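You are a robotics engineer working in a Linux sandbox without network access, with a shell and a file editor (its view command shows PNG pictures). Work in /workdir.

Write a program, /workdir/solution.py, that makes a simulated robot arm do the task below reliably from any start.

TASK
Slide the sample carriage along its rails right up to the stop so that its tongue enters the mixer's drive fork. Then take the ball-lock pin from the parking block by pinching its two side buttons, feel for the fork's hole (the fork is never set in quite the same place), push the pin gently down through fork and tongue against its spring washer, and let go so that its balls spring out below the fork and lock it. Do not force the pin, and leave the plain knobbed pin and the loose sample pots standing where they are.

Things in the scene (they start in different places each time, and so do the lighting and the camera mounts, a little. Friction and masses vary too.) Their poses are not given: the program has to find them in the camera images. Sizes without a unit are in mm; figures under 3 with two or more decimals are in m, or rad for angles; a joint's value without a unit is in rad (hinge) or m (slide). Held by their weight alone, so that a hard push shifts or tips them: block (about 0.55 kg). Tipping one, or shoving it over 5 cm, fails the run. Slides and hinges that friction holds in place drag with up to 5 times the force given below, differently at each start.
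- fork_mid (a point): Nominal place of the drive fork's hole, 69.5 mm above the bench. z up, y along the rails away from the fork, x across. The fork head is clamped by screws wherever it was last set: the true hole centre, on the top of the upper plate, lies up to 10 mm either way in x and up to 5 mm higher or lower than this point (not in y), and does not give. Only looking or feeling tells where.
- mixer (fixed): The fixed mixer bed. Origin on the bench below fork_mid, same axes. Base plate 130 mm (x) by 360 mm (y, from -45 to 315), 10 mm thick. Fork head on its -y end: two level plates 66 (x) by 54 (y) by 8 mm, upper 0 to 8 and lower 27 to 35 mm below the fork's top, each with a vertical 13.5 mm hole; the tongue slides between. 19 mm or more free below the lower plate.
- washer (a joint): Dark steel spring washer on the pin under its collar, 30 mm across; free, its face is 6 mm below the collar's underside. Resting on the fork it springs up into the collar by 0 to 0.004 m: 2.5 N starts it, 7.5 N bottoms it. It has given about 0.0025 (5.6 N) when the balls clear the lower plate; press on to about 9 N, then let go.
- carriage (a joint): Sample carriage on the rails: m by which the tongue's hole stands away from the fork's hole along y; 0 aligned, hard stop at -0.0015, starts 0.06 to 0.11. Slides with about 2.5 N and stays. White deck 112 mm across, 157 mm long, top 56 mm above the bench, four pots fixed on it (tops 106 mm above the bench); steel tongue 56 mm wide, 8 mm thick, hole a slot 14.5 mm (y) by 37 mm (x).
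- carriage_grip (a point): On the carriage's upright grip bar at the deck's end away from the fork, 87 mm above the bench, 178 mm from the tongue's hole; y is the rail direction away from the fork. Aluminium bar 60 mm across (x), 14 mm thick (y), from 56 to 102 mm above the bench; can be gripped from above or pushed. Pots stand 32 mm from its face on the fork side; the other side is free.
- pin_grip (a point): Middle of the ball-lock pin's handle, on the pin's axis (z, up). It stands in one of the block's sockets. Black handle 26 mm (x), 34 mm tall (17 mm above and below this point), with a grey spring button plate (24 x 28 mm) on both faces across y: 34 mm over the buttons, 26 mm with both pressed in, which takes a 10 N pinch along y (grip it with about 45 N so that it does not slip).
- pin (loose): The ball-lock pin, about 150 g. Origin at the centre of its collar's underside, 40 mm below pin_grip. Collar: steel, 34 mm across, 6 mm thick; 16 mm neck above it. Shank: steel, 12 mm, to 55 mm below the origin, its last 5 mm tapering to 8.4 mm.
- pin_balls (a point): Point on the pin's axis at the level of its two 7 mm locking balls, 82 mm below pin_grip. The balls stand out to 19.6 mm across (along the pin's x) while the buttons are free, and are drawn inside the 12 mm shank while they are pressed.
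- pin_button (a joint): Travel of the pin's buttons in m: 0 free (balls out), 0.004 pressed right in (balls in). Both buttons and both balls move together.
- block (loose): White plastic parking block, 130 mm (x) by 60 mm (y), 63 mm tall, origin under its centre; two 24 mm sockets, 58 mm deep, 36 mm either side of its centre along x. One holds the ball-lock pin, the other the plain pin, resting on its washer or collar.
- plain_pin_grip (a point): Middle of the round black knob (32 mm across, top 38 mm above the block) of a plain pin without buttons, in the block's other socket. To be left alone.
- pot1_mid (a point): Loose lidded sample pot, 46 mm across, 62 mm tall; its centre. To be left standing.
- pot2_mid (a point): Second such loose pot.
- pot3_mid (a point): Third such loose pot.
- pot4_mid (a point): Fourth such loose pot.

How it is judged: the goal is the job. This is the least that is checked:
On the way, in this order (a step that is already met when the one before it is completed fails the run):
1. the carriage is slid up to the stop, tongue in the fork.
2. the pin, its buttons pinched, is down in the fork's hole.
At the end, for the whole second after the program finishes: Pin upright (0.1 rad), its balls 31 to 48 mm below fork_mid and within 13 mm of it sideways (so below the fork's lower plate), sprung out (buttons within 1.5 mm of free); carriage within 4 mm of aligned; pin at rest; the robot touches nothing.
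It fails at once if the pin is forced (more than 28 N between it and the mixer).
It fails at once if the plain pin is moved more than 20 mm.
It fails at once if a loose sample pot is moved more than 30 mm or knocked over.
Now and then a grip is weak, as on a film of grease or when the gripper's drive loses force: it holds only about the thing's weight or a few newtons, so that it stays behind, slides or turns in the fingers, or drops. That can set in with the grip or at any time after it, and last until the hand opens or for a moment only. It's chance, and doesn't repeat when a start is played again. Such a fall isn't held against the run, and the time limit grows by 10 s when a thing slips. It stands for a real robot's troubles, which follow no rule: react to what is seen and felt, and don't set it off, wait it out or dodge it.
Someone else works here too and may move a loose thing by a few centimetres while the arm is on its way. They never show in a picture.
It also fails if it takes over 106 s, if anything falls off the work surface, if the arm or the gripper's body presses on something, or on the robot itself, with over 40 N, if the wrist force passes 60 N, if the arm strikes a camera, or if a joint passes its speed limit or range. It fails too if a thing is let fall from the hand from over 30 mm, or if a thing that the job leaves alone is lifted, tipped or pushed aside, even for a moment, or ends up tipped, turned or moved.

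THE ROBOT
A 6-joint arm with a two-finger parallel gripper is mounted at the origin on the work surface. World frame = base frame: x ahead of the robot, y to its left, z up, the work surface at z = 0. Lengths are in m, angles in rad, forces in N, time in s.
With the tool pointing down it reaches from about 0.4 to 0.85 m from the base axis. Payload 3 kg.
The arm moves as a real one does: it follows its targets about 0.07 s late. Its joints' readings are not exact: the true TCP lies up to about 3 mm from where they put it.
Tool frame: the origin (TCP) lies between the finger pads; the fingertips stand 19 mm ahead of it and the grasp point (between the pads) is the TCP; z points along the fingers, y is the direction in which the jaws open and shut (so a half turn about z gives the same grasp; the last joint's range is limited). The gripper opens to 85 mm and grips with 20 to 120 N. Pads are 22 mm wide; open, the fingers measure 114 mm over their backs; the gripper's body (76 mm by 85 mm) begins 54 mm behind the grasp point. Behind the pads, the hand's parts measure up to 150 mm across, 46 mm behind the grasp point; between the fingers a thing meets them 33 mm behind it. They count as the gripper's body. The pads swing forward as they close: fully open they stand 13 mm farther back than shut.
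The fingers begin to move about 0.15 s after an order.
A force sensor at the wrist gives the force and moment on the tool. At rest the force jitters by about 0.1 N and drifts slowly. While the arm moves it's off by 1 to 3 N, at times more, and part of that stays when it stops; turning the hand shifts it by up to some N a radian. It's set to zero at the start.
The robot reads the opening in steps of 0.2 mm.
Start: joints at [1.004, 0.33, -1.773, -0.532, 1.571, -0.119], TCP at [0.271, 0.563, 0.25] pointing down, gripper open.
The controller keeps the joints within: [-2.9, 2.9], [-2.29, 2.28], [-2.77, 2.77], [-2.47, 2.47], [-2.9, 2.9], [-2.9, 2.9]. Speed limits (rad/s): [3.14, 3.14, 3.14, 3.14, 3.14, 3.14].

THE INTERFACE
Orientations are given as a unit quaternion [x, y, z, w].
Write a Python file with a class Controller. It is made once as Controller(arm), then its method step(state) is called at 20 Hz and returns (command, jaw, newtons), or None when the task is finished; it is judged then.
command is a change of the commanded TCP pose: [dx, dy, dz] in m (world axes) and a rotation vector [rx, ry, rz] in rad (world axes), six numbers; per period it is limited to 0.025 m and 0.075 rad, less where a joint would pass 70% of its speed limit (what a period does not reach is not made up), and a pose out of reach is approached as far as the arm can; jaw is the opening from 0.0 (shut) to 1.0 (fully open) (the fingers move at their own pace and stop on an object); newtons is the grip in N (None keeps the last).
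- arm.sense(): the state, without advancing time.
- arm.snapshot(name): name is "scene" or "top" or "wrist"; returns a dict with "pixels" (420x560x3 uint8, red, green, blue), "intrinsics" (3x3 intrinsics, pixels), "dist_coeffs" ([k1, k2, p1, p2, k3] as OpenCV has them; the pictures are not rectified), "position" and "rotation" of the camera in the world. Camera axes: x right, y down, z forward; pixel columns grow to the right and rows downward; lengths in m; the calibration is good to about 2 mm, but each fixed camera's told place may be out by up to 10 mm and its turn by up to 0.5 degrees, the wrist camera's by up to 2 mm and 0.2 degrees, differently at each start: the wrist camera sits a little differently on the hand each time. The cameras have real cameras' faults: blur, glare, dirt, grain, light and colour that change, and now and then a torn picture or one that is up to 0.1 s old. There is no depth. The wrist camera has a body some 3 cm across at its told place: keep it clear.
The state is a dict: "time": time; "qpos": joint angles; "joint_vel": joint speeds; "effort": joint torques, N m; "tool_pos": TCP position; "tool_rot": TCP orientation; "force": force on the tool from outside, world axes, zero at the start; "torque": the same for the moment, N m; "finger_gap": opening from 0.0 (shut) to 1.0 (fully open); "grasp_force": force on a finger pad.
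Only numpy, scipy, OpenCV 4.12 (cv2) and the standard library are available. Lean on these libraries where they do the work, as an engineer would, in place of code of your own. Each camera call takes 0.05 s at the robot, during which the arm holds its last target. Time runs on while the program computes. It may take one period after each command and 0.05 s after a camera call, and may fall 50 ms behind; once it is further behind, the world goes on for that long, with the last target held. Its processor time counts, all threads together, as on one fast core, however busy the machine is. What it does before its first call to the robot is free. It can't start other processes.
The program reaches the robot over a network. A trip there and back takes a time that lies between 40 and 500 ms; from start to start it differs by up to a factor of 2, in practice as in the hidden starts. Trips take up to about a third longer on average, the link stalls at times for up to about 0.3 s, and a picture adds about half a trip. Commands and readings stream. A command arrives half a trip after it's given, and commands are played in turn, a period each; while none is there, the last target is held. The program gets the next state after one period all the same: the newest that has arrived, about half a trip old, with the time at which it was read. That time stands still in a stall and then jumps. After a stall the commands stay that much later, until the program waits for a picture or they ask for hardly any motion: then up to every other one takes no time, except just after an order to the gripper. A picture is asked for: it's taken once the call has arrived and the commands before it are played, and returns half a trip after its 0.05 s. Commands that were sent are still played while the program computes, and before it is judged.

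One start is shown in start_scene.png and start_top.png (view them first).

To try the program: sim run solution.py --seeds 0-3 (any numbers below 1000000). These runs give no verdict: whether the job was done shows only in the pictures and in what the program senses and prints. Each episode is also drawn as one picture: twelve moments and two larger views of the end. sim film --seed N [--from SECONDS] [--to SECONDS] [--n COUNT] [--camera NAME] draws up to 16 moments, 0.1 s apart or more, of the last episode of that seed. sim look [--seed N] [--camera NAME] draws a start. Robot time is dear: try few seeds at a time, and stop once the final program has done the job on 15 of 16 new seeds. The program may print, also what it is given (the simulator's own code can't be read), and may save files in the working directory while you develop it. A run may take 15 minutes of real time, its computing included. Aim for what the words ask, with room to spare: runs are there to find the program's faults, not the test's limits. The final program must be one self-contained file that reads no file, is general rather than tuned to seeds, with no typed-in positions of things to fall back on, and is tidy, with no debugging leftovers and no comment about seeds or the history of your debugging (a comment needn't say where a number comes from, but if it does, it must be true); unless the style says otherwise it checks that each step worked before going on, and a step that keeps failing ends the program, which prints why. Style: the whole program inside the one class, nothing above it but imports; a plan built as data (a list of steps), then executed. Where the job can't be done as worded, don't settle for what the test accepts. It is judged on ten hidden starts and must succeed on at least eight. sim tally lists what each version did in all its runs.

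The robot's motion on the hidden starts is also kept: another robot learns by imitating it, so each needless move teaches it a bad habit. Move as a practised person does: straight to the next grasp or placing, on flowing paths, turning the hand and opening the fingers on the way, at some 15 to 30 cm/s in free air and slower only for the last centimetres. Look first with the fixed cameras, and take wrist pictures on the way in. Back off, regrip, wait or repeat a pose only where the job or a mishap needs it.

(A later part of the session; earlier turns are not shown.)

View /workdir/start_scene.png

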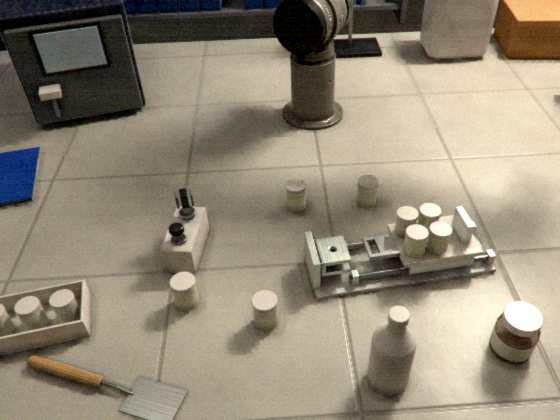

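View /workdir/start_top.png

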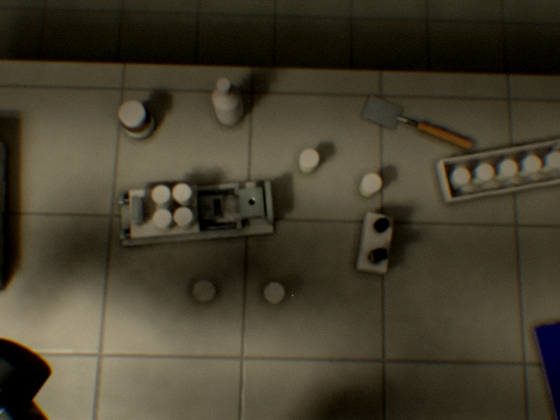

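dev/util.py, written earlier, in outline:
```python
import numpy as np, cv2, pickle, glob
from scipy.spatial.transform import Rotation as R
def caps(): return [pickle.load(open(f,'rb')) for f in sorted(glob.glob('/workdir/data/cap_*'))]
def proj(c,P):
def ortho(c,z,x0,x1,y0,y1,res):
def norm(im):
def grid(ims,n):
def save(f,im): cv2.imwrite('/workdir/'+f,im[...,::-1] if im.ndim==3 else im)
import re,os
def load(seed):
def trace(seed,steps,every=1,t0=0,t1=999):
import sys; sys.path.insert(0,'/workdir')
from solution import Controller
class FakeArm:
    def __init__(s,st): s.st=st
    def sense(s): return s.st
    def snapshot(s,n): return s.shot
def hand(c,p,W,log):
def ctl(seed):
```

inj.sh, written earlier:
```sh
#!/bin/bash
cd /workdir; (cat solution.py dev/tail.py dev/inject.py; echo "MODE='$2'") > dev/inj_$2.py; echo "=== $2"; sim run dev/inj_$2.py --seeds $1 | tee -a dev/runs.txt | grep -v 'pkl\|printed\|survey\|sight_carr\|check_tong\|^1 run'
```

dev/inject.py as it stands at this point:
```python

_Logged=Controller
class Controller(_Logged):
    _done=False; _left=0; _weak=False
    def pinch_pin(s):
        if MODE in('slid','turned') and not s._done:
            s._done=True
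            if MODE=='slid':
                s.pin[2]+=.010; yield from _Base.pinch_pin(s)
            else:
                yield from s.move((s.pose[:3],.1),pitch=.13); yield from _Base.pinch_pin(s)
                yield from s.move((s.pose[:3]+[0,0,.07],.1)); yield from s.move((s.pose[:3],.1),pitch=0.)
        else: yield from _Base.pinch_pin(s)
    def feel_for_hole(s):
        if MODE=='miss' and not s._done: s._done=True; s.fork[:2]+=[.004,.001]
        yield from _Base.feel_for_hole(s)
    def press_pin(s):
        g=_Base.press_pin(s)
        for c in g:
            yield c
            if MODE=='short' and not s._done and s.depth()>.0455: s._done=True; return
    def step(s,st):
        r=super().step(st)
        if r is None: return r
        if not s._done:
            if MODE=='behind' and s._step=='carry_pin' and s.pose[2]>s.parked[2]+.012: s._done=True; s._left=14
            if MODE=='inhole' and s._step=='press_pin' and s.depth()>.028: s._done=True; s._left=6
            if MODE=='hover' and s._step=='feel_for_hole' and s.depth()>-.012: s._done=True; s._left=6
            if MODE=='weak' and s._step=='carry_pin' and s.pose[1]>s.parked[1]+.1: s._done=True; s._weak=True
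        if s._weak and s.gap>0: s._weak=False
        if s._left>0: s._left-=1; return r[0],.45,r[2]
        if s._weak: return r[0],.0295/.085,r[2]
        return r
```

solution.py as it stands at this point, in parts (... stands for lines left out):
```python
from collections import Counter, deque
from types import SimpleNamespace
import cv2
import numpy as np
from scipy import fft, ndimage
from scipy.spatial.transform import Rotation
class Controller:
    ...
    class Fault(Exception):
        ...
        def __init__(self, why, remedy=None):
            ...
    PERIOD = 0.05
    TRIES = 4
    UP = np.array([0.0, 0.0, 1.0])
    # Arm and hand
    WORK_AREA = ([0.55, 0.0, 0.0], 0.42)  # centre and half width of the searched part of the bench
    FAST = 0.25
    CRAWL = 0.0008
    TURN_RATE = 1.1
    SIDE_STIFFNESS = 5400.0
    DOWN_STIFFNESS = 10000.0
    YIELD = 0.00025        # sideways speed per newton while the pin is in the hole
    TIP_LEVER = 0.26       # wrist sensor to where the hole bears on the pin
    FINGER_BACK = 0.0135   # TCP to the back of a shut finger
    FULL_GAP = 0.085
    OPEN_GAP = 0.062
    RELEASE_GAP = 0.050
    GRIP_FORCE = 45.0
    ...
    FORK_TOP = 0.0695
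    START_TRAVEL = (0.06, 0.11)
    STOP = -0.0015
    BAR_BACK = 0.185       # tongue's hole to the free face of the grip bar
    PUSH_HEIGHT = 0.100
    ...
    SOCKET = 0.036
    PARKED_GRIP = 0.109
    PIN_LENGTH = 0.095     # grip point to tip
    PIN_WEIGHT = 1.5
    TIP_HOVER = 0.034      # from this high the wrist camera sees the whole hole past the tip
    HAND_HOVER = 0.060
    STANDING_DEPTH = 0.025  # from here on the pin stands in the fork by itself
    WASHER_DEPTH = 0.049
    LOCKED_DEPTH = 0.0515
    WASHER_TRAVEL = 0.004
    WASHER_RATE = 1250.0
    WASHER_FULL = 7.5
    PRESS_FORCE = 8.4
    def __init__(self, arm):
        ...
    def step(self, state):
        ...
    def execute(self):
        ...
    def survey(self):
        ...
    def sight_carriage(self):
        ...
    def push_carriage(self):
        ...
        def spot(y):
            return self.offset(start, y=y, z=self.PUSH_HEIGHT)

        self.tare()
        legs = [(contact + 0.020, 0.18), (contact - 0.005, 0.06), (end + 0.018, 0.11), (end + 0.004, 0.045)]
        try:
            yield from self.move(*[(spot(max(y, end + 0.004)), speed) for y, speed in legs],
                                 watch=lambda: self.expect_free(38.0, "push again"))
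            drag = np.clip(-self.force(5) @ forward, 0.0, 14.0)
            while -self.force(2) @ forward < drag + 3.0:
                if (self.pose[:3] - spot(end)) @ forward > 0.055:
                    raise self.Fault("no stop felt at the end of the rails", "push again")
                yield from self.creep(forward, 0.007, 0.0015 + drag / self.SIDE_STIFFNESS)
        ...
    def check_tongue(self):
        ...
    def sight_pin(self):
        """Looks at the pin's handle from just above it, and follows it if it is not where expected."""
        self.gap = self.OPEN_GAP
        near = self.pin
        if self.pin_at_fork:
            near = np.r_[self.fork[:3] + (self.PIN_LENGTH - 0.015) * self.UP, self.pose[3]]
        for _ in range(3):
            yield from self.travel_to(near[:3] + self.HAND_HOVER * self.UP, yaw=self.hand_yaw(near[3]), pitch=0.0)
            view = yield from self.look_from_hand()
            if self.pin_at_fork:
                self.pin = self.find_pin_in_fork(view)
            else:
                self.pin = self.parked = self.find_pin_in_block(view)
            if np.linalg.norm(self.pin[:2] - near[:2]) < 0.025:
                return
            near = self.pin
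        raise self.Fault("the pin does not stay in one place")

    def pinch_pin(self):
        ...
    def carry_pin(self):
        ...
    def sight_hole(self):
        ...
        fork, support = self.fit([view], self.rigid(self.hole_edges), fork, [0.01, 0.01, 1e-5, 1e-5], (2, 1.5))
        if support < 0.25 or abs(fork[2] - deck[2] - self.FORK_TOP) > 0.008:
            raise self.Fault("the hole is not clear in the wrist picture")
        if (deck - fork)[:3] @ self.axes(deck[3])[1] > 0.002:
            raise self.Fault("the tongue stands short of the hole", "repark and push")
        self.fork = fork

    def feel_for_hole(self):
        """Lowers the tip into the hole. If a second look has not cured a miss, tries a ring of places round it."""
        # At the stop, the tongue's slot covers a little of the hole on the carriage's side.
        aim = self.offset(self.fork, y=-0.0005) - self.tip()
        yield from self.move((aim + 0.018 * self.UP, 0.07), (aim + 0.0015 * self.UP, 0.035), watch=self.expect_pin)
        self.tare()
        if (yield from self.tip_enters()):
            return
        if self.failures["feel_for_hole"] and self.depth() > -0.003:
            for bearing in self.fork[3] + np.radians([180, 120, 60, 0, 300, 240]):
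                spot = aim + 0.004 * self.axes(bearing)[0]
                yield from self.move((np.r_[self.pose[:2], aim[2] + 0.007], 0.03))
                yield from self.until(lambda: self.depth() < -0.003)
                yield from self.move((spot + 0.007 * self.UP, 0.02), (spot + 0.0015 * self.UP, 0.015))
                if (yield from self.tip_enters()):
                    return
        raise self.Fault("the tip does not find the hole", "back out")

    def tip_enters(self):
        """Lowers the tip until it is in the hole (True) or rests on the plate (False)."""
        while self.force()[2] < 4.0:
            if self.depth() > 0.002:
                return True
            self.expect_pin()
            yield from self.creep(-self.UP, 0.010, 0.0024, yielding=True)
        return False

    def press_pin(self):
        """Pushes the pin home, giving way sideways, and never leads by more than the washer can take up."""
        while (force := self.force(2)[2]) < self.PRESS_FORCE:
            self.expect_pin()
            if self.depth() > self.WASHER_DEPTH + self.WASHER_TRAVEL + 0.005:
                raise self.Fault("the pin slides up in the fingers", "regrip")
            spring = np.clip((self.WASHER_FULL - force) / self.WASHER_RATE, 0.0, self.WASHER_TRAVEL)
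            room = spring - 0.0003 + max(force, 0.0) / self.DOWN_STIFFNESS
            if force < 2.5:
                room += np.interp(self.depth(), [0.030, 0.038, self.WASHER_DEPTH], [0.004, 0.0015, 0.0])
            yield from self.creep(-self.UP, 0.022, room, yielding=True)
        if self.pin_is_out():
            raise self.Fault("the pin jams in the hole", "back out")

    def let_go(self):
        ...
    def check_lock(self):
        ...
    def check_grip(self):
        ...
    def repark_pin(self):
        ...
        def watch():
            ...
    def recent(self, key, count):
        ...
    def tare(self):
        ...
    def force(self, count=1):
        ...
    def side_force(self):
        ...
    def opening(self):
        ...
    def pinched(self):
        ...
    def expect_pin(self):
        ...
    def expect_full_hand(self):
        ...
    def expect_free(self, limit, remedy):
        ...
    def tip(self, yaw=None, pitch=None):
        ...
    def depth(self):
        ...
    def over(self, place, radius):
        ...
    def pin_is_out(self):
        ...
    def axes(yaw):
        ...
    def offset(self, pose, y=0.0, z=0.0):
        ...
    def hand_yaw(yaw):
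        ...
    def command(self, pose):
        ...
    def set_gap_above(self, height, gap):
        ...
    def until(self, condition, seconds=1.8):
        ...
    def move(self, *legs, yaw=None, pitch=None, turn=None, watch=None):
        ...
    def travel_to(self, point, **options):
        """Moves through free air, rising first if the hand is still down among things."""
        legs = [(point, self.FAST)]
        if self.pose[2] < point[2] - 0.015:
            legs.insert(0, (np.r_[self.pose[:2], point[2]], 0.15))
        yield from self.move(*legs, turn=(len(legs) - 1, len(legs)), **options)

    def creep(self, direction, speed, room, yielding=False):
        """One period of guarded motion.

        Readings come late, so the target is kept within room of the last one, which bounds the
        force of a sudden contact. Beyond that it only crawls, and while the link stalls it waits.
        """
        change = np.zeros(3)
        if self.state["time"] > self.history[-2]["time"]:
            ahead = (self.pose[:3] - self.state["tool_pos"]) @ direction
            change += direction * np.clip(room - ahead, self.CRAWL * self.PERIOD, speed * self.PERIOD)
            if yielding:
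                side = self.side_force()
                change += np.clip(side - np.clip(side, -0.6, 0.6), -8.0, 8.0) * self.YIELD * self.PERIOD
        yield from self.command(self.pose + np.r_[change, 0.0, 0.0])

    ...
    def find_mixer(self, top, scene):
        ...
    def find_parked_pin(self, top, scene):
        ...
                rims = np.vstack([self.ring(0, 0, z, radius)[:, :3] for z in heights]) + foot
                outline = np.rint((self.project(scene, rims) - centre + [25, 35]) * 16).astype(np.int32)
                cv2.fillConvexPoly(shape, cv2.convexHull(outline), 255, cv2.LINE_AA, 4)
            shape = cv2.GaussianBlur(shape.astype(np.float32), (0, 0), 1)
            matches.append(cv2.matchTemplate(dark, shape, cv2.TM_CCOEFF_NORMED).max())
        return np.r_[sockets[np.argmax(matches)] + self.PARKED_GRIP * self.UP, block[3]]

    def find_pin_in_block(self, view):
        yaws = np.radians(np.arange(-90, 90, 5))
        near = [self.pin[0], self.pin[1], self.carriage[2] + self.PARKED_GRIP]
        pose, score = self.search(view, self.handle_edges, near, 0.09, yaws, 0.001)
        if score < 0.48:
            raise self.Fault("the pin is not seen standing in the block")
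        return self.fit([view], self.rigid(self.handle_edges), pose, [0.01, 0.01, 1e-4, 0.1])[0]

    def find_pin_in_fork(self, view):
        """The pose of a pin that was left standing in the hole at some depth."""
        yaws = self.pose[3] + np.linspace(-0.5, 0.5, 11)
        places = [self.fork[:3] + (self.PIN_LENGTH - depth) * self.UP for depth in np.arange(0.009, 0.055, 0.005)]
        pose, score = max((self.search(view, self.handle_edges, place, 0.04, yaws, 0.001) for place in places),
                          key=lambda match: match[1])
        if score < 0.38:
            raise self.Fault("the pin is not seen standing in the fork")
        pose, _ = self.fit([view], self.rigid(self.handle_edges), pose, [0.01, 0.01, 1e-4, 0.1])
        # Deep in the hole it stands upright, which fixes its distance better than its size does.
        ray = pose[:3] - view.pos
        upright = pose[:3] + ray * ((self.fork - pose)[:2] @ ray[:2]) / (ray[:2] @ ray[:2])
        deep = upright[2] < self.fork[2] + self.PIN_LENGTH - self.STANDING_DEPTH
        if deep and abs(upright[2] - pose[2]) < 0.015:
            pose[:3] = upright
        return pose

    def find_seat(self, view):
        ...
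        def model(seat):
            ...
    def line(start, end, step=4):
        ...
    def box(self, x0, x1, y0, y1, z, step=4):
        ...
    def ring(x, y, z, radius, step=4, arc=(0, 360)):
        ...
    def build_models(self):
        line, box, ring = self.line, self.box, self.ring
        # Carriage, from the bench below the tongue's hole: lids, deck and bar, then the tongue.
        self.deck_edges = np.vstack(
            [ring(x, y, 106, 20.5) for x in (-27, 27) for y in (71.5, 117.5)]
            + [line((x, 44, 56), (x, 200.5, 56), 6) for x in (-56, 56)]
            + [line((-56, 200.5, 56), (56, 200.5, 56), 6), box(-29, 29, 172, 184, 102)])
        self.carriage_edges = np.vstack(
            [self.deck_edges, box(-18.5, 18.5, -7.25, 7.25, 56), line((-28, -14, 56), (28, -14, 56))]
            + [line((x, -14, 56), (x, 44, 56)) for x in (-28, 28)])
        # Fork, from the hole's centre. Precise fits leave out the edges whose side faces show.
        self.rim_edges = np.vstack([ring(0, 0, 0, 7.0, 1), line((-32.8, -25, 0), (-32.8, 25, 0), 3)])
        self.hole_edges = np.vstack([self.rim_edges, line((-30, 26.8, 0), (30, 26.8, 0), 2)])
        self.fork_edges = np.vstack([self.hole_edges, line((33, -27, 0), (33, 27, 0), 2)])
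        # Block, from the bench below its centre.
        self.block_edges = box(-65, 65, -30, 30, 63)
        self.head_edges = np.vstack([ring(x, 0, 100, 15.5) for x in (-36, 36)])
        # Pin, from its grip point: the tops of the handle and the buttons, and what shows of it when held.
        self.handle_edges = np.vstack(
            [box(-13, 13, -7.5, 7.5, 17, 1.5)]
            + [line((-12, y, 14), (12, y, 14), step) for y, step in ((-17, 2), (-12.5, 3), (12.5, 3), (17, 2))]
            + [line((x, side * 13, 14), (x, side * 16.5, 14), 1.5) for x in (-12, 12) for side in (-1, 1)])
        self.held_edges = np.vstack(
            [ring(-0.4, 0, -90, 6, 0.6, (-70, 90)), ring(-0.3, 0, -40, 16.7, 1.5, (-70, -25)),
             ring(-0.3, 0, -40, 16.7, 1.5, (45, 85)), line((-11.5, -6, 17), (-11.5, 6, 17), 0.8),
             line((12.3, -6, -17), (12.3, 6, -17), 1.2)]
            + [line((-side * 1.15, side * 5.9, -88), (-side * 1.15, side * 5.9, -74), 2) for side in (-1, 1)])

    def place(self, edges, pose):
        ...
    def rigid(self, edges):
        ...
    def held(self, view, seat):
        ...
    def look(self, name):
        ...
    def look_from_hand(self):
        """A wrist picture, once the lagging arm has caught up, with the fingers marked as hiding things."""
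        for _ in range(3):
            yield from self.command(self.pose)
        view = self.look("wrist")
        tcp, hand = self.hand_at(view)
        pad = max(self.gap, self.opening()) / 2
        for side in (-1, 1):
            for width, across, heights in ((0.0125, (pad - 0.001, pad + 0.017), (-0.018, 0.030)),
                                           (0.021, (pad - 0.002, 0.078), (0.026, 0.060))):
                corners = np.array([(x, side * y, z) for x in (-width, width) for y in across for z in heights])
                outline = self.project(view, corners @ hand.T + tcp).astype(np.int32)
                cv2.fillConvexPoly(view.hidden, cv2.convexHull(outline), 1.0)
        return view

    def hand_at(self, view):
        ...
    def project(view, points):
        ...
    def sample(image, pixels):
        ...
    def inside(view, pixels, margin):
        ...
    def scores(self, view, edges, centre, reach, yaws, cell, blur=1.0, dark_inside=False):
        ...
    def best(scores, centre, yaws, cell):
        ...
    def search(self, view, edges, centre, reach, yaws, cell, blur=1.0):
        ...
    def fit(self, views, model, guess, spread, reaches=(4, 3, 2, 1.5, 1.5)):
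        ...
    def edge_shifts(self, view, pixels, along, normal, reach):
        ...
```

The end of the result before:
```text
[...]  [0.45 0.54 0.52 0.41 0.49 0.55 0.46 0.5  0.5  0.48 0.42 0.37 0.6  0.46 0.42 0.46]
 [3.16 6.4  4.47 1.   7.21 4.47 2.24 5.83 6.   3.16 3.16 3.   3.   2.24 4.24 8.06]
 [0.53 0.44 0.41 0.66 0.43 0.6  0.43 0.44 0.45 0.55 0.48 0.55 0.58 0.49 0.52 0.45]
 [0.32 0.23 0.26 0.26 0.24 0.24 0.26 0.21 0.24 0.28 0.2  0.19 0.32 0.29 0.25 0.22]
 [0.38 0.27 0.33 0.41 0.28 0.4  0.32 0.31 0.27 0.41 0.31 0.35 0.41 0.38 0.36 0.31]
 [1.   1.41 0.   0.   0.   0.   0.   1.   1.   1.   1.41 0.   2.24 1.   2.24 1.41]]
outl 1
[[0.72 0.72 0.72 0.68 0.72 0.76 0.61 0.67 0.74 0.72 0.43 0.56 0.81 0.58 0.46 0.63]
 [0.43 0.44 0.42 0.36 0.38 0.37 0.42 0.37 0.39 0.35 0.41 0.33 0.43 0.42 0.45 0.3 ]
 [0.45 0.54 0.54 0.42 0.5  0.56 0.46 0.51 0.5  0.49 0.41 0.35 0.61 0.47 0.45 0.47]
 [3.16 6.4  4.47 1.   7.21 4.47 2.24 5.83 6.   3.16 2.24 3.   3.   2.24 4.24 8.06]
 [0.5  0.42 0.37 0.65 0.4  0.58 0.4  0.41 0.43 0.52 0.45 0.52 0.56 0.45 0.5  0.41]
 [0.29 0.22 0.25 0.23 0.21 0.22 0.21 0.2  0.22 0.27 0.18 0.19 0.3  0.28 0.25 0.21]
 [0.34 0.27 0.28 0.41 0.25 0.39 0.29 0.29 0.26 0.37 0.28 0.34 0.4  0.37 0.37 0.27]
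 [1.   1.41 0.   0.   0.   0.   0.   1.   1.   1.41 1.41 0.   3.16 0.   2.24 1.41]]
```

```bash
cd /workdir/dev; cat > t12.py <<'E'
from util import *
np.set_printoptions(precision=2)
A=np.radians(np.arange(-90,90,5))
D=[ctl(s) for s in range(1,17)]; c=D[0][0]
for z,r in ((93,15),(94,14.6)):
 for dark in (True,False):
  out=[]
  for c,W,N,log in D:
    v=W[5]; cen=[*v.cmd[:2],0]
    S=c.scores(v,c.ring(0,0,z,r,2),cen,.15,[0.],.0015,dark_inside=dark); K,s=c.best(S,cen,[0.],.0015)
    a,i,j=np.unravel_index(S.argmax(),S.shape); S[:,max(0,i-22):i+22,max(0,j-22):j+22]=0
    H=c.scores(v,c.handle_edges,[*cen[:2],.109],.09,A,.001); p,sc=c.best(H,[*cen[:2],.109],A,.001)
    t=(np.arange(H.shape[1])-H.shape[1]//2)*.001; d=np.hypot(cen[0]+t[:,None]-K[0],cen[1]+t-K[1]); H=H*(abs(d-.072)<.012)
    a,i,j=np.unravel_index(H.argmax(),H.shape); H[:,max(0,i-25):i+25,max(0,j-25):j+25]=0
    out.append([s,S.max(),np.linalg.norm(p[:2]-K[:2])*1e3,sc,H.max()])
  print(z,r,dark);print(np.array(out).T)
E
python3 t12.py
```

```text
93 15 True
[[ 0.75  0.76  0.9   0.81  0.79  0.71  0.76  0.86  0.84  0.7   0.74  0.65  0.85  0.84  0.87  0.52]
 [ 0.51  0.55  0.51  0.56  0.6   0.49  0.48  0.41  0.55  0.5   0.45  0.38  0.67  0.6   0.65  0.41]
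 [73.26 76.08 73.11 69.73 76.37 73.5  74.43 71.51 73.5  75.13 76.73 70.69 70.9  76.37 75.01 74.15]
 [ 0.73  0.7   0.7   0.66  0.72  0.77  0.61  0.65  0.72  0.7   0.58  0.62  0.78  0.57  0.49  0.66]
 [ 0.28  0.31  0.36  0.22  0.27  0.34  0.34  0.44  0.29  0.24  0.36  0.24  0.35  0.45  0.3   0.32]]
93 15 False
[[ 0.87  0.85  0.95  0.94  0.86  0.87  0.88  0.97  0.96  0.87  0.87  0.9   0.88  0.91  0.9   0.79]
 [ 0.48  0.44  0.56  0.61  0.5   0.53  0.61  0.4   0.47  0.46  0.4   0.43  0.53  0.68  0.53  0.46]
 [73.26 74.58 73.11 69.73 74.88 73.5  74.43 71.51 75.   75.41 76.73 72.12 71.07 76.37 75.01 74.15]
 [ 0.73  0.7   0.7   0.66  0.72  0.77  0.61  0.65  0.72  0.7   0.58  0.62  0.78  0.57  0.49  0.66]
 [ 0.28  0.3   0.36  0.22  0.27  0.34  0.34  0.44  0.29  0.24  0.36  0.24  0.35  0.45  0.3   0.32]]
94 14.6 True
[[ 0.74  0.75  0.9   0.81  0.78  0.69  0.73  0.86  0.84  0.69  0.71  0.65  0.86  0.83  0.85  0.52]
 [ 0.51  0.56  0.52  0.55  0.58  0.49  0.47  0.42  0.53  0.48  0.44  0.37  0.68  0.6   0.65  0.41]
 [73.26 74.58 73.11 69.73 74.88 73.5  74.43 71.51 73.5  75.13 75.13 70.69 70.9  74.89 75.01 74.15]
 [ 0.73  0.7   0.7   0.66  0.72  0.77  0.61  0.65  0.72  0.7   0.58  0.62  0.78  0.57  0.49  0.66]
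 [ 0.28  0.3   0.36  0.22  0.27  0.34  0.34  0.44  0.29  0.24  0.36  0.24  0.35  0.45  0.3   0.32]]
94 14.6 False
[[ 0.87  0.85  0.96  0.94  0.87  0.84  0.88  0.97  0.96  0.87  0.85  0.91  0.89  0.91  0.9   0.78]
 [ 0.49  0.48  0.55  0.61  0.52  0.52  0.61  0.43  0.49  0.5   0.43  0.45  0.54  0.67  0.58  0.48]
 [71.77 74.58 73.11 69.73 74.74 73.5  72.79 71.51 75.   73.66 75.13 70.69 71.07 74.89 73.55 74.15]
 [ 0.73  0.7   0.7   0.66  0.72  0.77  0.61  0.65  0.72  0.7   0.58  0.62  0.78  0.57  0.49  0.66]
 [ 0.28  0.3   0.36  0.22  0.27  0.34  0.36  0.44  0.29  0.24  0.36  0.24  0.35  0.45  0.3   0.32]]
```

```bash
cd /workdir; python3 - <<'E'
s=open('solution.py').read()
def rep(a,b):
    global s
    assert a in s,a
    s=s.replace(a,b)
def between(a,b,new):
    global s
    i=s.index(a); j=s.index(b,i); s=s[:i]+new+s[j:]
between("    def find_pin_in_block","    def find_pin_in_fork",'''    def find_pin_in_block(self, view):
        """The handle's pose. Where the plain pin's knob is clear, only the other socket is searched."""
        yaws, cell, enough = np.radians(np.arange(-90, 90, 5)), 0.001, 0.52
        near = np.r_[self.pin[:2], self.carriage[2] + self.PARKED_GRIP]
        scores = self.scores(view, self.handle_edges, near, 0.09, yaws, cell)
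        knob, knob_score = self.search(view, self.knob_edges, near - self.PARKED_GRIP * self.UP, 0.15, [0.0], 0.0015)
        if knob_score > 0.72:
            ticks = (np.arange(scores.shape[1]) - scores.shape[1] // 2) * cell
            apart = np.hypot(near[0] + ticks[:, None] - knob[0], near[1] + ticks - knob[1])
            scores, enough = scores * (abs(apart - 2 * self.SOCKET) < 0.013), 0.43
        pose, score = self.best(scores, near, yaws, cell)
        if score < enough:
            raise self.Fault("the pin is not seen standing in the block")
        return self.fit([view], self.rigid(self.handle_edges), pose, [0.01, 0.01, 1e-4, 0.1])[0]

''')
rep('''        self.head_edges =''','''        self.knob_edges = ring(0, 0, 93, 15, 2)
        self.head_edges =''')
rep("# Block, from the bench below its centre.","# Block and plain pin, from the bench below their centres.")
rep('''        for _ in range(3):
            yield from self.travel_to(near[:3] + self.HAND_HOVER * self.UP,''','''        hover = self.HAND_HOVER + 0.025 * self.failures["sight_pin"]  # from higher up, the fingers hide less
        for _ in range(3):
            yield from self.travel_to(near[:3] + hover * self.UP,''')
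open('solution.py','w').write(s)
E
dev/inj.sh 17 behind; dev/inj.sh 18 inhole; dev/inj.sh 19 short; dev/inj.sh 20 weak;  dev/inj.sh 21 hover
```

```text
=== behind
seed 17: ran (30.97 s, 0.57 s of it while the program computed)
  peaks (forces smoothed over 0.04 s; joint_speed as a share of its limit): {'wrist_N': 21.32, 'joint_speed': 0.31}
    7.7 push_carriage err -0.5 peak 15.0
    11.5 sight_pin shift [  2.9  -3.3  -0.8 353.2] s0.96 s0.78 f0.66
    13.7 pinch_pin  peak 3.2
    14.3 s, carry_pin: the buttons are no longer pinched
    15.2 s, check_grip: the grip is too weak
    15.2 s, repark_pin: the hand is empty
    15.9 let_go  peak 0.5
    16.6 sight_pin shift [ 0.3  2.2  0.  -9.2] s0.95 s0.73 f0.47
    18.8 pinch_pin  peak 5.1
    20.8 sight_hole h 70.2 seat [ 0.1 -0.   0.2 -1.4 -1.8] travel -1.4 f0.43 f0.64 f0.67 s0.68 f0.58 f0.69
    23.3 feel_for_hole  peak 1.5
    27.6 press_pin depth 53.5 side [-0.2 -1.2] peak 8.7
    28.1 let_go  peak 10.9
    29.0 check_lock  s0.51 f0.49
    29.0 s: the pin is locked in the fork.
seed 17 drawn, picture: /workdir/pics/film_38_17.png
=== inhole
seed 18: ran (25.72 s, 0.57 s of it while the program computed)
  peaks (forces smoothed over 0.04 s; joint_speed as a share of its limit): {'wrist_N': 36.96, 'joint_speed': 0.34}
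    7.6 push_carriage err 1.8 peak 17.9
    11.5 sight_pin shift [ -1.3   1.2   0.8 503.1] s0.78 s0.64 f0.45
    13.7 pinch_pin  peak 3.7
    16.0 sight_hole h 72.4 seat [-0.6 -0.8 -0.5  0.5 -1.2] travel -1.7 f0.41 f0.79 f0.79 s0.54 f0.53 f0.57
    18.1 feel_for_hole  peak 1.7
    19.8 press_pin depth 36.5 side [-0.1 -0.5] peak 1.9
    19.8 s, press_pin: the buttons are no longer pinched
    22.7 press_pin depth 57.2 side [-0.2 -0.5] peak 8.5
    23.1 let_go  peak 10.4
    24.1 check_lock  s0.55 f0.39
    24.1 s: the pin is locked in the fork.
seed 18 drawn, picture: /workdir/pics/film_39_18.png
=== short
seed 19: ran (22.82 s, 0.67 s of it while the program computed)
  peaks (forces smoothed over 0.04 s; joint_speed as a share of its limit): {'wrist_N': 32.54, 'joint_speed': 0.3}
    6.9 push_carriage err -0.5 peak 12.5
    11.1 sight_pin shift [-5.3  6.4 -2.3 33.2] s0.90 s0.69 f0.60
    13.1 pinch_pin  peak 3.1
    15.6 sight_hole h 73.2 seat [-0.6  0.4  0.8 -0.2 -4.6] travel -1.8 f0.43 f0.67 f0.71 s0.68 f0.54 f0.56
    17.8 feel_for_hole  peak 1.8
    19.9 press_pin depth 45.7 side [-0.1 -0.5] peak 2.4
    20.3 let_go  peak 2.2
    21.2 check_lock  s0.59 f0.51
    21.2 s: the pin is locked in the fork.
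seed 19 drawn, picture: /workdir/pics/film_40_19.png
=== weak
seed 20: ran (34.64 s, 0.57 s of it while the program computed)
  peaks (forces smoothed over 0.04 s; joint_speed as a share of its limit): {'wrist_N': 22.87, 'joint_speed': 0.35}
    6.7 push_carriage err -1.6 peak 10.5
    10.4 sight_pin shift [  -1.2    4.7   -1.4 -528.4] s0.97 s0.68 f0.36
    12.7 pinch_pin  peak 4.0
    14.2 s, carry_pin: the buttons are no longer pinched
    15.1 s, check_grip: the grip is too weak
    20.4 let_go  peak 5.4
    21.3 sight_pin shift [-0.   0.7 -0.  33.6] s0.97 s0.70 f0.37
    23.3 pinch_pin  peak 3.3
    25.4 sight_hole h 65.5 seat [-0.2 -0.6  0.9 -0.8  0.6] travel -1.8 f0.40 f0.77 f0.78 s0.70 f0.50 f0.41
    27.8 feel_for_hole  peak 2.0
    31.7 press_pin depth 52.4 side [ 0.  -0.7] peak 8.5
    32.1 let_go  peak 11.3
    33.1 check_lock  s0.54 f0.54
    33.1 s: the pin is locked in the fork.
seed 20 drawn, picture: /workdir/pics/film_41_20.png
=== hover
seed 21: ran (28.76 s, 0.7 s of it while the program computed)
  peaks (forces smoothed over 0.04 s; joint_speed as a share of its limit): {'wrist_N': 33.69, 'joint_speed': 0.3}
    7.0 push_carriage err -2.4 peak 18.5
    10.8 sight_pin shift [  6.4   5.8  -0.7 348.1] s0.86 s0.64 f0.54
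    12.9 pinch_pin  peak 3.5
    15.2 sight_hole h 70.7 seat [-0.6 -0.4 -0.6  0.5 -3.7] travel -1.6 f0.52 f0.60 f0.65 s0.62 f0.52 f0.64
    16.6 feel_for_hole  peak 1.4
    16.6 s, feel_for_hole: the buttons are no longer pinched
    19.2 sight_hole h 70.6 seat [ -2.3  -0.9 -14.3   2.5 -23.2] travel -1.6 f0.53 f0.18 f0.54
    19.2 s, sight_hole: the pin has slid or turned in the fingers
    19.4 sight_hole h 70.4 seat [ -2.3  -0.9 -14.2   3.3 -21.7] travel -1.5 f0.55 f0.54 f0.53 s0.62 f0.49 f0.56
    21.6 feel_for_hole  peak 2.0
    25.8 press_pin depth 53.6 side [-0.3 -0.5] peak 8.7
    26.2 let_go  peak 10.6
    27.1 check_lock  s0.52 f0.57
    27.1 s: the pin is locked in the fork.
seed 21 drawn, picture: /workdir/pics/film_42_21.png
```

```bash
cd /workdir/dev; python3 -c "
from util import *
trace(19,['let'],1); trace(18,['push','check_t'],2,4.6,8.5);print(); trace(21,['push','check_t'],2,5,8)
Z=lambda im,x,y,w,h,s: cv2.resize(im[y:y+h,x:x+w],None,fx=s,fy=s,interpolation=cv2.INTER_CUBIC)
save('m.png',grid([norm(Z(load(s)[1][-1]['pixels'],240,170,150,150,3)) for s in (17,18,19,20,21,13,14,16)],4))
"
```

View /workdir/m.png

```text
19.91 let_g z117.1 [0.12 0.35 3.76] [-0.05 -2.19 -0.58] [-0.39  0.08  0.00] 50 24.9 50.1
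19.97 let_g z117.1 [0.11 0.32 2.78] [ 0.26 -1.71 -0.57] [-0.31  0.07  0.00] 50 24.9 50.1
20.00 let_g z117.1 [0.11 0.32 2.25] [ 0.16 -2.19 -0.79] [-0.32  0.06  0.00] 50 24.9 50.1
20.01 let_g z117.1 [0.11 0.32 2.12] [ 0.19 -2.22 -0.57] [-0.32  0.07  0.00] 50 24.9 50.1
20.12 let_g z117.1 [0.07 0.32 0.63] [ 0.14 -1.50 -1.81] [-0.33  0.05 -0.01] 50 24.9 50.1
20.17 let_g z117.1 [0.07 0.32 0.50] [-0.10 -1.63 -1.09] [-0.33  0.06  0.01] 50 24.9 50.1
20.22 let_g z117.1 [0.07 0.37 0.49] [-0.02 -2.10 -1.97] [-0.49  0.14 -0.00] 50 28.3 7.1
20.27 let_g z117.1 [0.09 0.53 0.48] [ 0.26 -0.39 -0.92] [-0.00  0.02  0.00] 50 35.7 0.0
4.62 push_ z106.7 [ 5.56  1.55 34.84] [2.54 1.28 0.70] [ 0.00 -0.00 -0.05] 0 0.0 0.0
4.72 push_ z102.7 [ 5.53  5.68 23.23] [ 1.43 -0.40 -0.66] [ 0.01 -0.00 -0.04] 0 0.0 0.0
4.80 push_ z102.2 [ 5.11 10.89 12.25] [ 1.37 -0.22 -1.00] [-0.00 -0.00 -0.05] 0 0.0 0.0
4.92 push_ z102.2 [ 3.54 15.35  3.46] [1.72 1.39 0.17] [ 0.03  0.01 -0.05] 0 0.0 0.0
5.03 push_ z102.2 [ 2.99 17.37 -0.42] [ 0.19  0.63 -0.39] [ 0.01 -0.00 -0.05] 0 0.0 0.0
5.12 push_ z102.2 [ 2.41 20.12 -4.13] [ 1.06  0.71 -0.93] [-0.00  0.00 -0.05] 0 0.0 0.0
5.22 push_ z102.2 [ 2.95 24.16 -3.55] [ 8.12 10.69 -9.85] [ 1.95 -1.14  0.02] 0 -0.0 5.4
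5.33 push_ z102.2 [ 3.27 26.59 -3.32] [ 7.27  9.42 -9.77] [ 1.76 -1.01  0.02] 0 -0.0 5.0
5.42 push_ z102.2 [ 3.66 28.91 -3.31] [  7.64  11.35 -10.98] [ 1.84 -1.32  0.03] 0 -0.0 5.2
5.52 push_ z102.2 [ 3.71 29.15 -3.27] [  7.01  11.25 -10.00] [ 1.85 -1.09  0.02] 0 -0.0 5.2
5.62 push_ z102.2 [ 3.54 28.24 -3.23] [  7.07  10.50 -10.38] [ 1.85 -1.06  0.02] 0 -0.0 5.2
5.72 push_ z102.2 [ 3.40 27.45 -3.19] [ 7.57  8.60 -9.34] [ 1.85 -1.06  0.02] 0 -0.0 5.2
5.83 push_ z102.2 [ 2.91 24.63 -3.16] [  6.53  10.20 -10.25] [ 1.86 -1.04  0.02] 0 -0.0 5.2
5.90 push_ z102.2 [ 2.51 22.37 -3.14] [  6.24  11.25 -10.52] [ 1.84 -1.01  0.01] 0 -0.0 5.1
6.03 push_ z102.2 [ 1.20 14.85 -3.12] [ 6.51 11.24 -9.72] [ 1.81 -0.96  0.01] 0 -0.0 5.1
6.12 push_ z102.2 [ 0.47 10.65 -3.10] [ 5.99 10.03 -9.74] [ 1.79 -0.93  0.01] 0 -0.0 5.0
6.22 push_ z102.2 [-0.15  7.14 -3.08] [  6.53  10.76 -10.20] [ 1.77 -0.93  0.00] 0 -0.0 5.0
6.32 push_ z102.2 [-0.74  3.74 -3.06] [ 5.67  9.76 -9.43] [ 1.76 -0.91  0.01] 0 -0.0 4.9
6.40 push_ z102.2 [-0.93  2.67 -3.06] [ 5.97  9.40 -9.44] [ 1.75 -0.91  0.00] 0 -0.0 4.9
6.53 push_ z102.2 [-0.96  2.49 -3.06] [ 6.52  9.62 -9.57] [ 1.74 -0.95  0.00] 0 -0.0 4.9
6.62 push_ z102.2 [-0.92  2.79 -3.05] [ 6.95  9.49 -9.70] [ 1.76 -1.02  0.01] 0 -0.0 4.9
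6.71 push_ z102.2 [-0.89  2.93 -3.06] [ 6.76  9.91 -9.62] [ 1.75 -1.02  0.00] 0 -0.0 4.9
6.83 push_ z102.2 [-0.91  2.81 -3.06] [  6.83  10.21 -10.10] [ 1.75 -1.03  0.02] 0 -0.0 4.9
6.92 push_ z102.2 [-0.91  2.81 -3.06] [  6.88   9.72 -10.18] [ 1.75 -1.04  0.01] 0 -0.0 4.9
7.01 push_ z102.2 [-0.89  2.93 -3.06] [  6.62   9.61 -10.05] [ 1.76 -1.05  0.02] 0 -0.0 4.9
7.12 push_ z102.2 [-0.90  2.87 -3.06] [  6.89   9.58 -10.24] [ 1.75 -1.05  0.01] 0 -0.0 4.9
7.22 push_ z102.2 [-0.91  2.81 -3.06] [ 6.59  9.90 -9.85] [ 1.74 -1.05  0.02] 0 -0.0 4.9
7.32 push_ z102.2 [-0.90  2.86 -3.06] [  6.89   9.30 -10.25] [ 1.75 -1.06  0.02] 0 -0.0 4.9
7.42 push_ z102.2 [-0.89  2.86 -3.06] [  7.11   9.61 -10.00] [ 1.74 -1.06  0.02] 0 -0.0 4.9
7.53 push_ z102.2 [-0.90  2.85 -3.05] [  8.48  12.28 -11.06] [ 2.27 -1.31  0.03] 0 -0.0 6.4
7.62 check z102.2 [-1.04  2.47 -3.00] [ 14.96  19.18 -16.67] [ 3.50 -2.48  0.09] 0 -0.0 10.0
7.72 check z102.2 [-1.39  0.89 -2.95] [ 20.08  22.13 -20.41] [ 4.07 -3.40  0.15] 0 -0.0 11.9
7.83 check z102.5 [-1.99 -2.43 -3.29] [ 21.49  22.74 -21.44] [ 4.23 -3.67  0.17] 0 -0.0 12.4
7.92 check z106.2 [-2.65 -6.18 -6.99] [ 21.50  22.73 -21.34] [ 4.22 -3.68  0.17] 0 -0.0 12.4
8.02 check z117.0 [ -3.05  -8.46 -17.75] [ 21.45  22.83 -21.49] [ 4.22 -3.67  0.17] 0 -0.0 12.4
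8.12 check z134.0 [ -2.83  -8.26 -34.30] [ 0.81  1.26 -1.09] [ 0.14  0.03 -0.05] 0 -0.0 0.3
8.22 check z151.3 [ -0.94  -2.41 -45.08] [ 1.05 -0.64 -2.01] [-0.02 -0.00 -0.04] 62 0.0 0.0
8.32 check z163.7 [  2.19  12.38 -43.22] [ 0.19  0.16 -1.48] [ 0.01 -0.01 -0.04] 62 0.0 0.0
8.42 check z171.5 [  5.54  33.11 -33.28] [ 1.36  0.16 -0.20] [ 0.01 -0.02 -0.05] 62 0.0 0.0

5.08 push_ z98.7 [ 3.70 18.11  1.48] [0.53 0.26 1.00] [ 0.02 -0.01  0.01] 0 0.0 0.0
5.18 push_ z98.7 [ 3.25 21.20 -2.38] [ 0.09  0.22 -0.65] [0.02 0.01 0.01] 0 0.0 0.0
5.28 push_ z98.7 [ 3.15 25.71 -4.00] [  9.30  12.19 -10.43] [ 2.23 -1.56  0.09] 0 -0.0 6.2
5.38 push_ z98.7 [ 3.51 29.27 -3.79] [ 6.73  9.55 -6.83] [ 1.74 -1.30  0.08] 0 -0.0 5.1
5.47 push_ z98.7 [ 3.82 31.57 -3.78] [ 8.04 10.61 -7.41] [ 1.73 -1.25  0.06] 0 -0.0 5.1
5.59 push_ z98.7 [ 3.52 30.10 -3.80] [ 5.92  8.71 -7.90] [ 1.75 -1.07  0.05] 0 -0.0 5.1
5.68 push_ z98.7 [ 3.46 30.11 -3.81] [ 5.75  9.57 -7.32] [ 1.77 -0.95  0.04] 0 -0.0 5.1
5.79 push_ z98.7 [ 2.75 26.14 -3.83] [ 6.26  7.67 -8.59] [ 1.80 -0.83  0.04] 0 -0.0 5.1
5.89 push_ z98.7 [ 1.86 21.06 -3.85] [ 4.83  7.89 -8.85] [ 1.78 -0.68  0.02] 0 -0.0 5.0
5.99 push_ z98.7 [ 0.95 15.81 -3.86] [ 2.38  8.35 -7.79] [ 1.77 -0.51  0.00] 0 -0.0 4.9
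6.09 push_ z98.7 [ 0.18 11.31 -3.87] [ 1.79  9.50 -7.06] [ 1.75 -0.44 -0.00] 0 -0.0 4.9
6.19 push_ z98.7 [-0.53  7.23 -3.88] [ 1.52  9.86 -7.54] [ 1.76 -0.42  0.01] 0 -0.0 4.9
6.29 push_ z98.7 [-1.10  3.83 -3.88] [ 1.37  8.75 -7.29] [ 1.73 -0.38  0.00] 0 -0.0 4.8
6.38 push_ z98.7 [-1.30  2.69 -3.88] [ 1.83  9.01 -7.40] [ 1.73 -0.37 -0.01] 0 -0.0 4.8
6.48 push_ z98.7 [-1.30  2.70 -3.88] [ 2.15  8.70 -7.12] [ 1.73 -0.39  0.00] 0 -0.0 4.8
6.58 push_ z98.7 [-1.24  3.13 -3.88] [ 2.78  9.39 -7.78] [ 1.75 -0.46  0.01] 0 -0.0 4.8
6.69 push_ z98.7 [-1.25  3.13 -3.88] [ 2.18  8.59 -7.13] [ 1.75 -0.44  0.00] 0 -0.0 4.8
6.78 push_ z98.7 [-1.24  3.18 -3.88] [ 1.99  8.73 -7.27] [ 1.74 -0.43  0.01] 0 -0.0 4.8
6.88 push_ z98.7 [-1.24  3.19 -3.88] [ 2.56  9.20 -7.37] [ 1.75 -0.41  0.01] 0 -0.0 4.8
6.99 check z98.7 [-1.31  3.16 -3.84] [  7.41  15.88 -11.72] [ 3.00 -1.35  0.04] 0 -0.0 8.6
7.09 check z98.7 [-1.51  2.35 -3.79] [ 12.69  19.08 -15.32] [ 3.63 -2.27  0.11] 0 -0.0 10.6
7.19 check z98.7 [-1.98 -0.14 -3.77] [ 17.39  22.00 -17.88] [ 4.16 -3.04  0.14] 0 -0.0 12.3
7.29 check z100.2 [-2.61 -3.96 -5.24] [ 17.58  21.84 -18.12] [ 4.15 -3.05  0.14] 0 -0.0 12.3
7.39 check z107.1 [ -3.13  -7.13 -12.19] [ 17.45  21.87 -18.07] [ 4.14 -3.05  0.15] 0 -0.0 12.3
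7.39 check z121.5 [ -3.35  -8.45 -26.60] [ 17.45  21.87 -18.07] [ 4.14 -3.05  0.15] 0 -0.0 12.3
7.59 check z139.6 [ -2.99  -6.71 -44.52] [ 1.86  8.94 -8.85] [ 1.82 -0.33  0.00] 0 -0.0 4.9
7.69 check z154.7 [ -1.00   1.90 -56.42] [ 0.31 -1.19 -0.62] [-0.01  0.00  0.01] 62 -0.0 0.0
7.79 check z164.6 [  3.26  21.42 -53.57] [-0.65 -0.38 -0.35] [ 0.04 -0.01  0.02] 62 0.0 0.0
7.88 check z171.1 [  7.37  44.85 -44.31] [0.63 0.20 0.27] [ 0.01 -0.02  0.01] 62 0.0 0.0
7.98 check z176.8 [  9.70  67.05 -32.75] [-0.45  2.44  0.32] [0.13 0.05 0.02] 62 0.0 0.0
```

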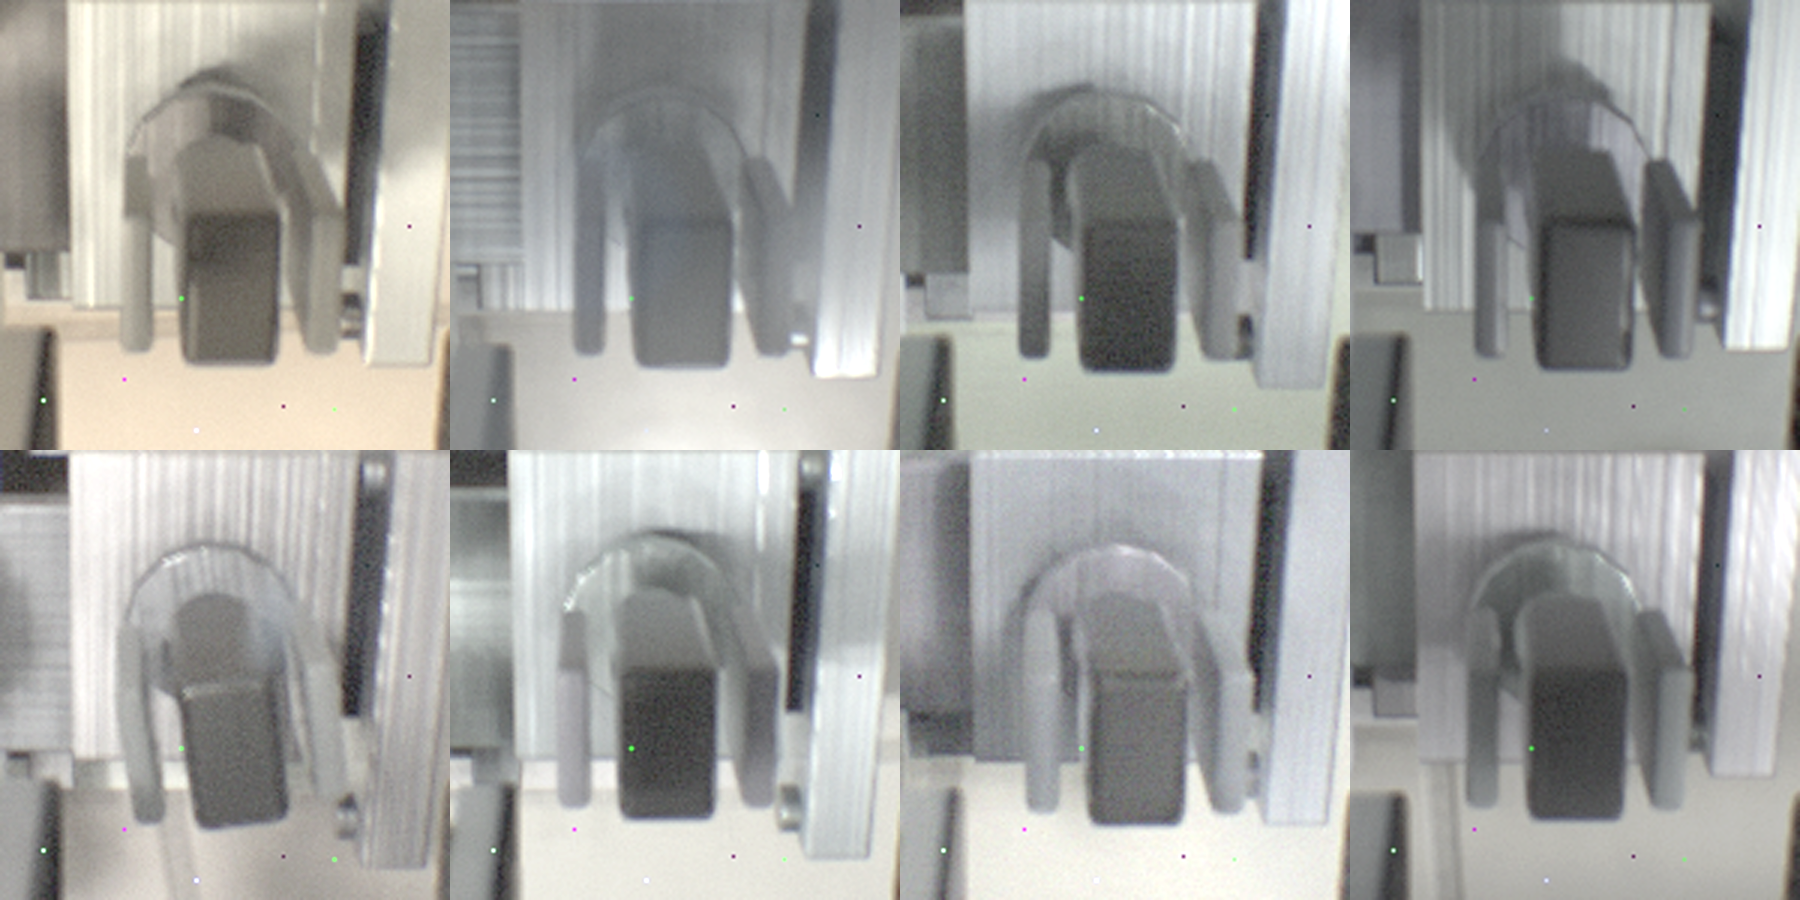

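```bash
cd /workdir; python3 - <<'E'
s=open('solution.py').read()
def rep(a,b):
    global s
    assert a in s,a
    s=s.replace(a,b)
rep("def creep(self, direction, speed, room, yielding=False):","def creep(self, direction, speed, room, load=np.zeros(3)):")
rep('''        """One period of guarded motion.
''','''        """One period of guarded motion, giving way to the sideways part of load.
''')
rep('''            if yielding:
                side = self.side_force()
                change += np.clip(side - np.clip(side, -0.6, 0.6), -8.0, 8.0) * self.YIELD * self.PERIOD
''','''            side = load - (load @ direction) * direction
            change += np.clip(side - np.clip(side, -0.6, 0.6), -8.0, 8.0) * self.YIELD * self.PERIOD
''')
s=s.replace("yielding=True","self.side_force()")
rep("0.0015 + drag / self.SIDE_STIFFNESS)","0.0013 + drag / self.SIDE_STIFFNESS, self.force(2))")
rep("# sideways speed per newton while the pin is in the hole","# speed of giving way sideways, per newton")
open('solution.py','w').write(s)
s=open('dev/inject.py').read()
s=s.replace("s.depth()>.0455","s.depth()>.026")
s=s.replace("    def feel_for_hole","""    def sight_pin(s):
        if MODE=='moved' and not s._done: s._done=True; s.pin[:2]+=[.025,-.04]
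        yield from _Base.sight_pin(s)
    def feel_for_hole""")
open('dev/inject.py','w').write(s)
E
dev/inj.sh 22 short; dev/inj.sh 23 moved; dev/inj.sh 24 miss
```

```text
=== short
seed 22: ran (40.9 s, 0.59 s of it while the program computed)
  peaks (forces smoothed over 0.04 s; joint_speed as a share of its limit): {'wrist_N': 25.23, 'joint_speed': 0.25}
    7.2 push_carriage err -0.4 peak 20.3
    11.1 sight_pin shift [   6.     3.4   -1.5 -236.5] s0.89 s0.70 f0.48
    13.1 pinch_pin  peak 3.7
    15.3 sight_hole h 74.1 seat [-1.1 -0.6 -0.5 -0.2 -3.8] travel -1.6 f0.56 f0.56 f0.55 s0.66 f0.63 f0.64
    17.5 feel_for_hole  peak 1.5
    18.7 press_pin depth 26.2 side [-0.  -0.5] peak 2.4
    19.2 let_go  peak 2.3
    20.0 check_lock  s0.45 f0.32
    20.0 s, check_lock: the balls have not locked below the fork
    20.0 let_go  peak 0.0
    21.1 sight_pin shift [ -8.3 251.7  20.7 299.7] s0.35 s0.39 s0.43 s0.45 s0.46 s0.44 s0.45 s0.40 f0.53
    23.3 pinch_pin  peak 2.8
    25.0 press_pin depth 54.1 side [ 0.4 -2.6] peak 9.7
    25.4 let_go  peak 9.7
    26.4 check_lock  s0.49 f0.55
    26.4 s, check_lock: the balls have not locked below the fork
    26.4 let_go  peak 0.0
    27.5 sight_pin shift [ -0.5   1.6 -12.7  -6.1] s0.39 s0.40 s0.38 s0.38 s0.42 s0.47 s0.51 s0.51 f0.48
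    29.9 pinch_pin  peak 2.9
    31.6 press_pin depth 53.7 side [-0.1 -0.9] peak 8.5
    32.0 let_go  peak 14.8
    33.0 check_lock  s0.49 f0.57
    33.0 s, check_lock: the balls have not locked below the fork
    33.0 let_go  peak 0.0
    34.1 sight_pin shift [-0.   0.2 -1.  -4.3] s0.42 s0.41 s0.40 s0.36 s0.41 s0.46 s0.48 s0.51 f0.55
    36.4 pinch_pin  peak 7.4
    37.9 press_pin depth 54.4 side [-0.3 -0.8] peak 9.5
    38.3 let_go  peak 9.1
    39.3 check_lock  s0.49 f0.54
    39.3 s, check_lock: the balls have not locked below the fork
    Giving up: check_lock failed 4 times.
seed 22 drawn, picture: /workdir/pics/film_43_22.png
=== moved
seed 23: ran (58.03 s, 0.6 s of it while the program computed)
  peaks (forces smoothed over 0.04 s; joint_speed as a share of its limit): {'wrist_N': 27.59, 'joint_speed': 0.22}
    7.7 push_carriage err -0.7 peak 19.1
    11.7 sight_pin shift [ 25. -40.   0.   0.] s0.61 s0.42
    11.7 s, sight_pin: the pin is not seen standing in the block
    12.7 sight_pin shift [0. 0. 0. 0.] s0.69 s0.50
    12.7 s, sight_pin: the pin is not seen standing in the block
    14.8 sight_pin shift [ -19.7   41.5    0.5 -164.6] s0.70 s0.57 f0.61 s0.91 s0.68 f0.63
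    17.3 pinch_pin  peak 3.7
    19.5 sight_hole h 68.5 seat [-0.7 -0.6 -0.5 -0.2 -1.8] travel -1.8 f0.55 f0.63 f0.64 s0.75 f0.68 f0.69
    21.7 feel_for_hole  peak 1.8
    25.9 press_pin depth 54.2 side [-0.1 -0.8] peak 8.6
    26.4 let_go  peak 11.4
    27.3 check_lock  s0.45 f0.45
    27.3 s, check_lock: the balls have not locked below the fork
    27.3 let_go  peak 0.0
    28.8 sight_pin shift [ 89.5 255.6  45.7  92.3] s0.46 s0.42 s0.43 s0.46 s0.47 s0.49 s0.49 s0.49 f0.26
    32.4 pinch_pin  peak 2.1
    32.4 s, pinch_pin: the buttons are not pressed in
    33.0 let_go  peak 2.0
    34.4 sight_pin shift [ 0.  -0.   0.  33.2] s0.42 s0.39 s0.40 s0.41 s0.44 s0.45 s0.46 s0.45 f0.27
    38.0 pinch_pin  peak 2.6
    38.0 s, pinch_pin: the buttons are not pressed in
    38.7 let_go  peak 2.1
    40.0 sight_pin shift [-17.9  -2.8 -44.9 -48.2] s0.39 s0.39 s0.40 s0.43 s0.47 s0.47 s0.47 s0.49 f0.55
    43.1 pinch_pin  peak 5.9
    44.5 press_pin depth 55.1 side [-0.5 -0.6] peak 10.4
    44.9 let_go  peak 13.0
    45.9 check_lock  s0.48 f0.47
    45.9 s, check_lock: the balls have not locked below the fork
    45.9 let_go  peak 0.0
    47.3 sight_pin shift [ 18.    2.7  44.9 -10.4] s0.46 s0.44 s0.46 s0.47 s0.49 s0.51 s0.51 s0.51 f0.39
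    51.0 pinch_pin  peak 2.1
    51.0 s, pinch_pin: the buttons are not pressed in
    51.6 let_go  peak 1.9
    52.9 sight_pin shift [-0.  -0.1 -0.  -4.6] s0.43 s0.43 s0.45 s0.45 s0.45 s0.47 s0.46 s0.46 f0.38
    56.6 pinch_pin  peak 2.4
    56.6 s, pinch_pin: the buttons are not pressed in
    Giving up: pinch_pin failed 4 times.
seed 23 drawn, picture: /workdir/pics/film_44_23.png
=== miss
seed 24: ran (28.89 s, 0.57 s of it while the program computed)
  peaks (forces smoothed over 0.04 s; joint_speed as a share of its limit): {'wrist_N': 24.07, 'joint_speed': 0.31}
    7.6 push_carriage err 2.7 peak 15.6
    11.5 sight_pin shift [ -2.3  -0.8  -1.7 338.9] s0.96 s0.73 f0.64
    13.6 pinch_pin  peak 4.1
    15.8 sight_hole h 75.3 seat [-1.3  1.  -0.5 -0.5 -2.4] travel -1.8 f0.48 f0.71 f0.72 s0.67 f0.61 f0.55
    18.1 feel_for_hole  peak 3.1
    18.1 s, feel_for_hole: the tip does not find the hole
    18.9 sight_hole h 75.3 seat [-1.3  1.1 -0.5 -0.5 -4.5] travel -1.7 f0.48 f0.62 f0.63 s0.61 f0.56 f0.58
    21.1 feel_for_hole  peak 2.3
    25.8 press_pin depth 54.1 side [-0.6 -0.8] peak 8.6
    26.2 let_go  peak 11.6
    27.2 check_lock  s0.62 f0.42
    27.2 s: the pin is locked in the fork.
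seed 24 drawn, picture: /workdir/pics/film_45_24.png
```

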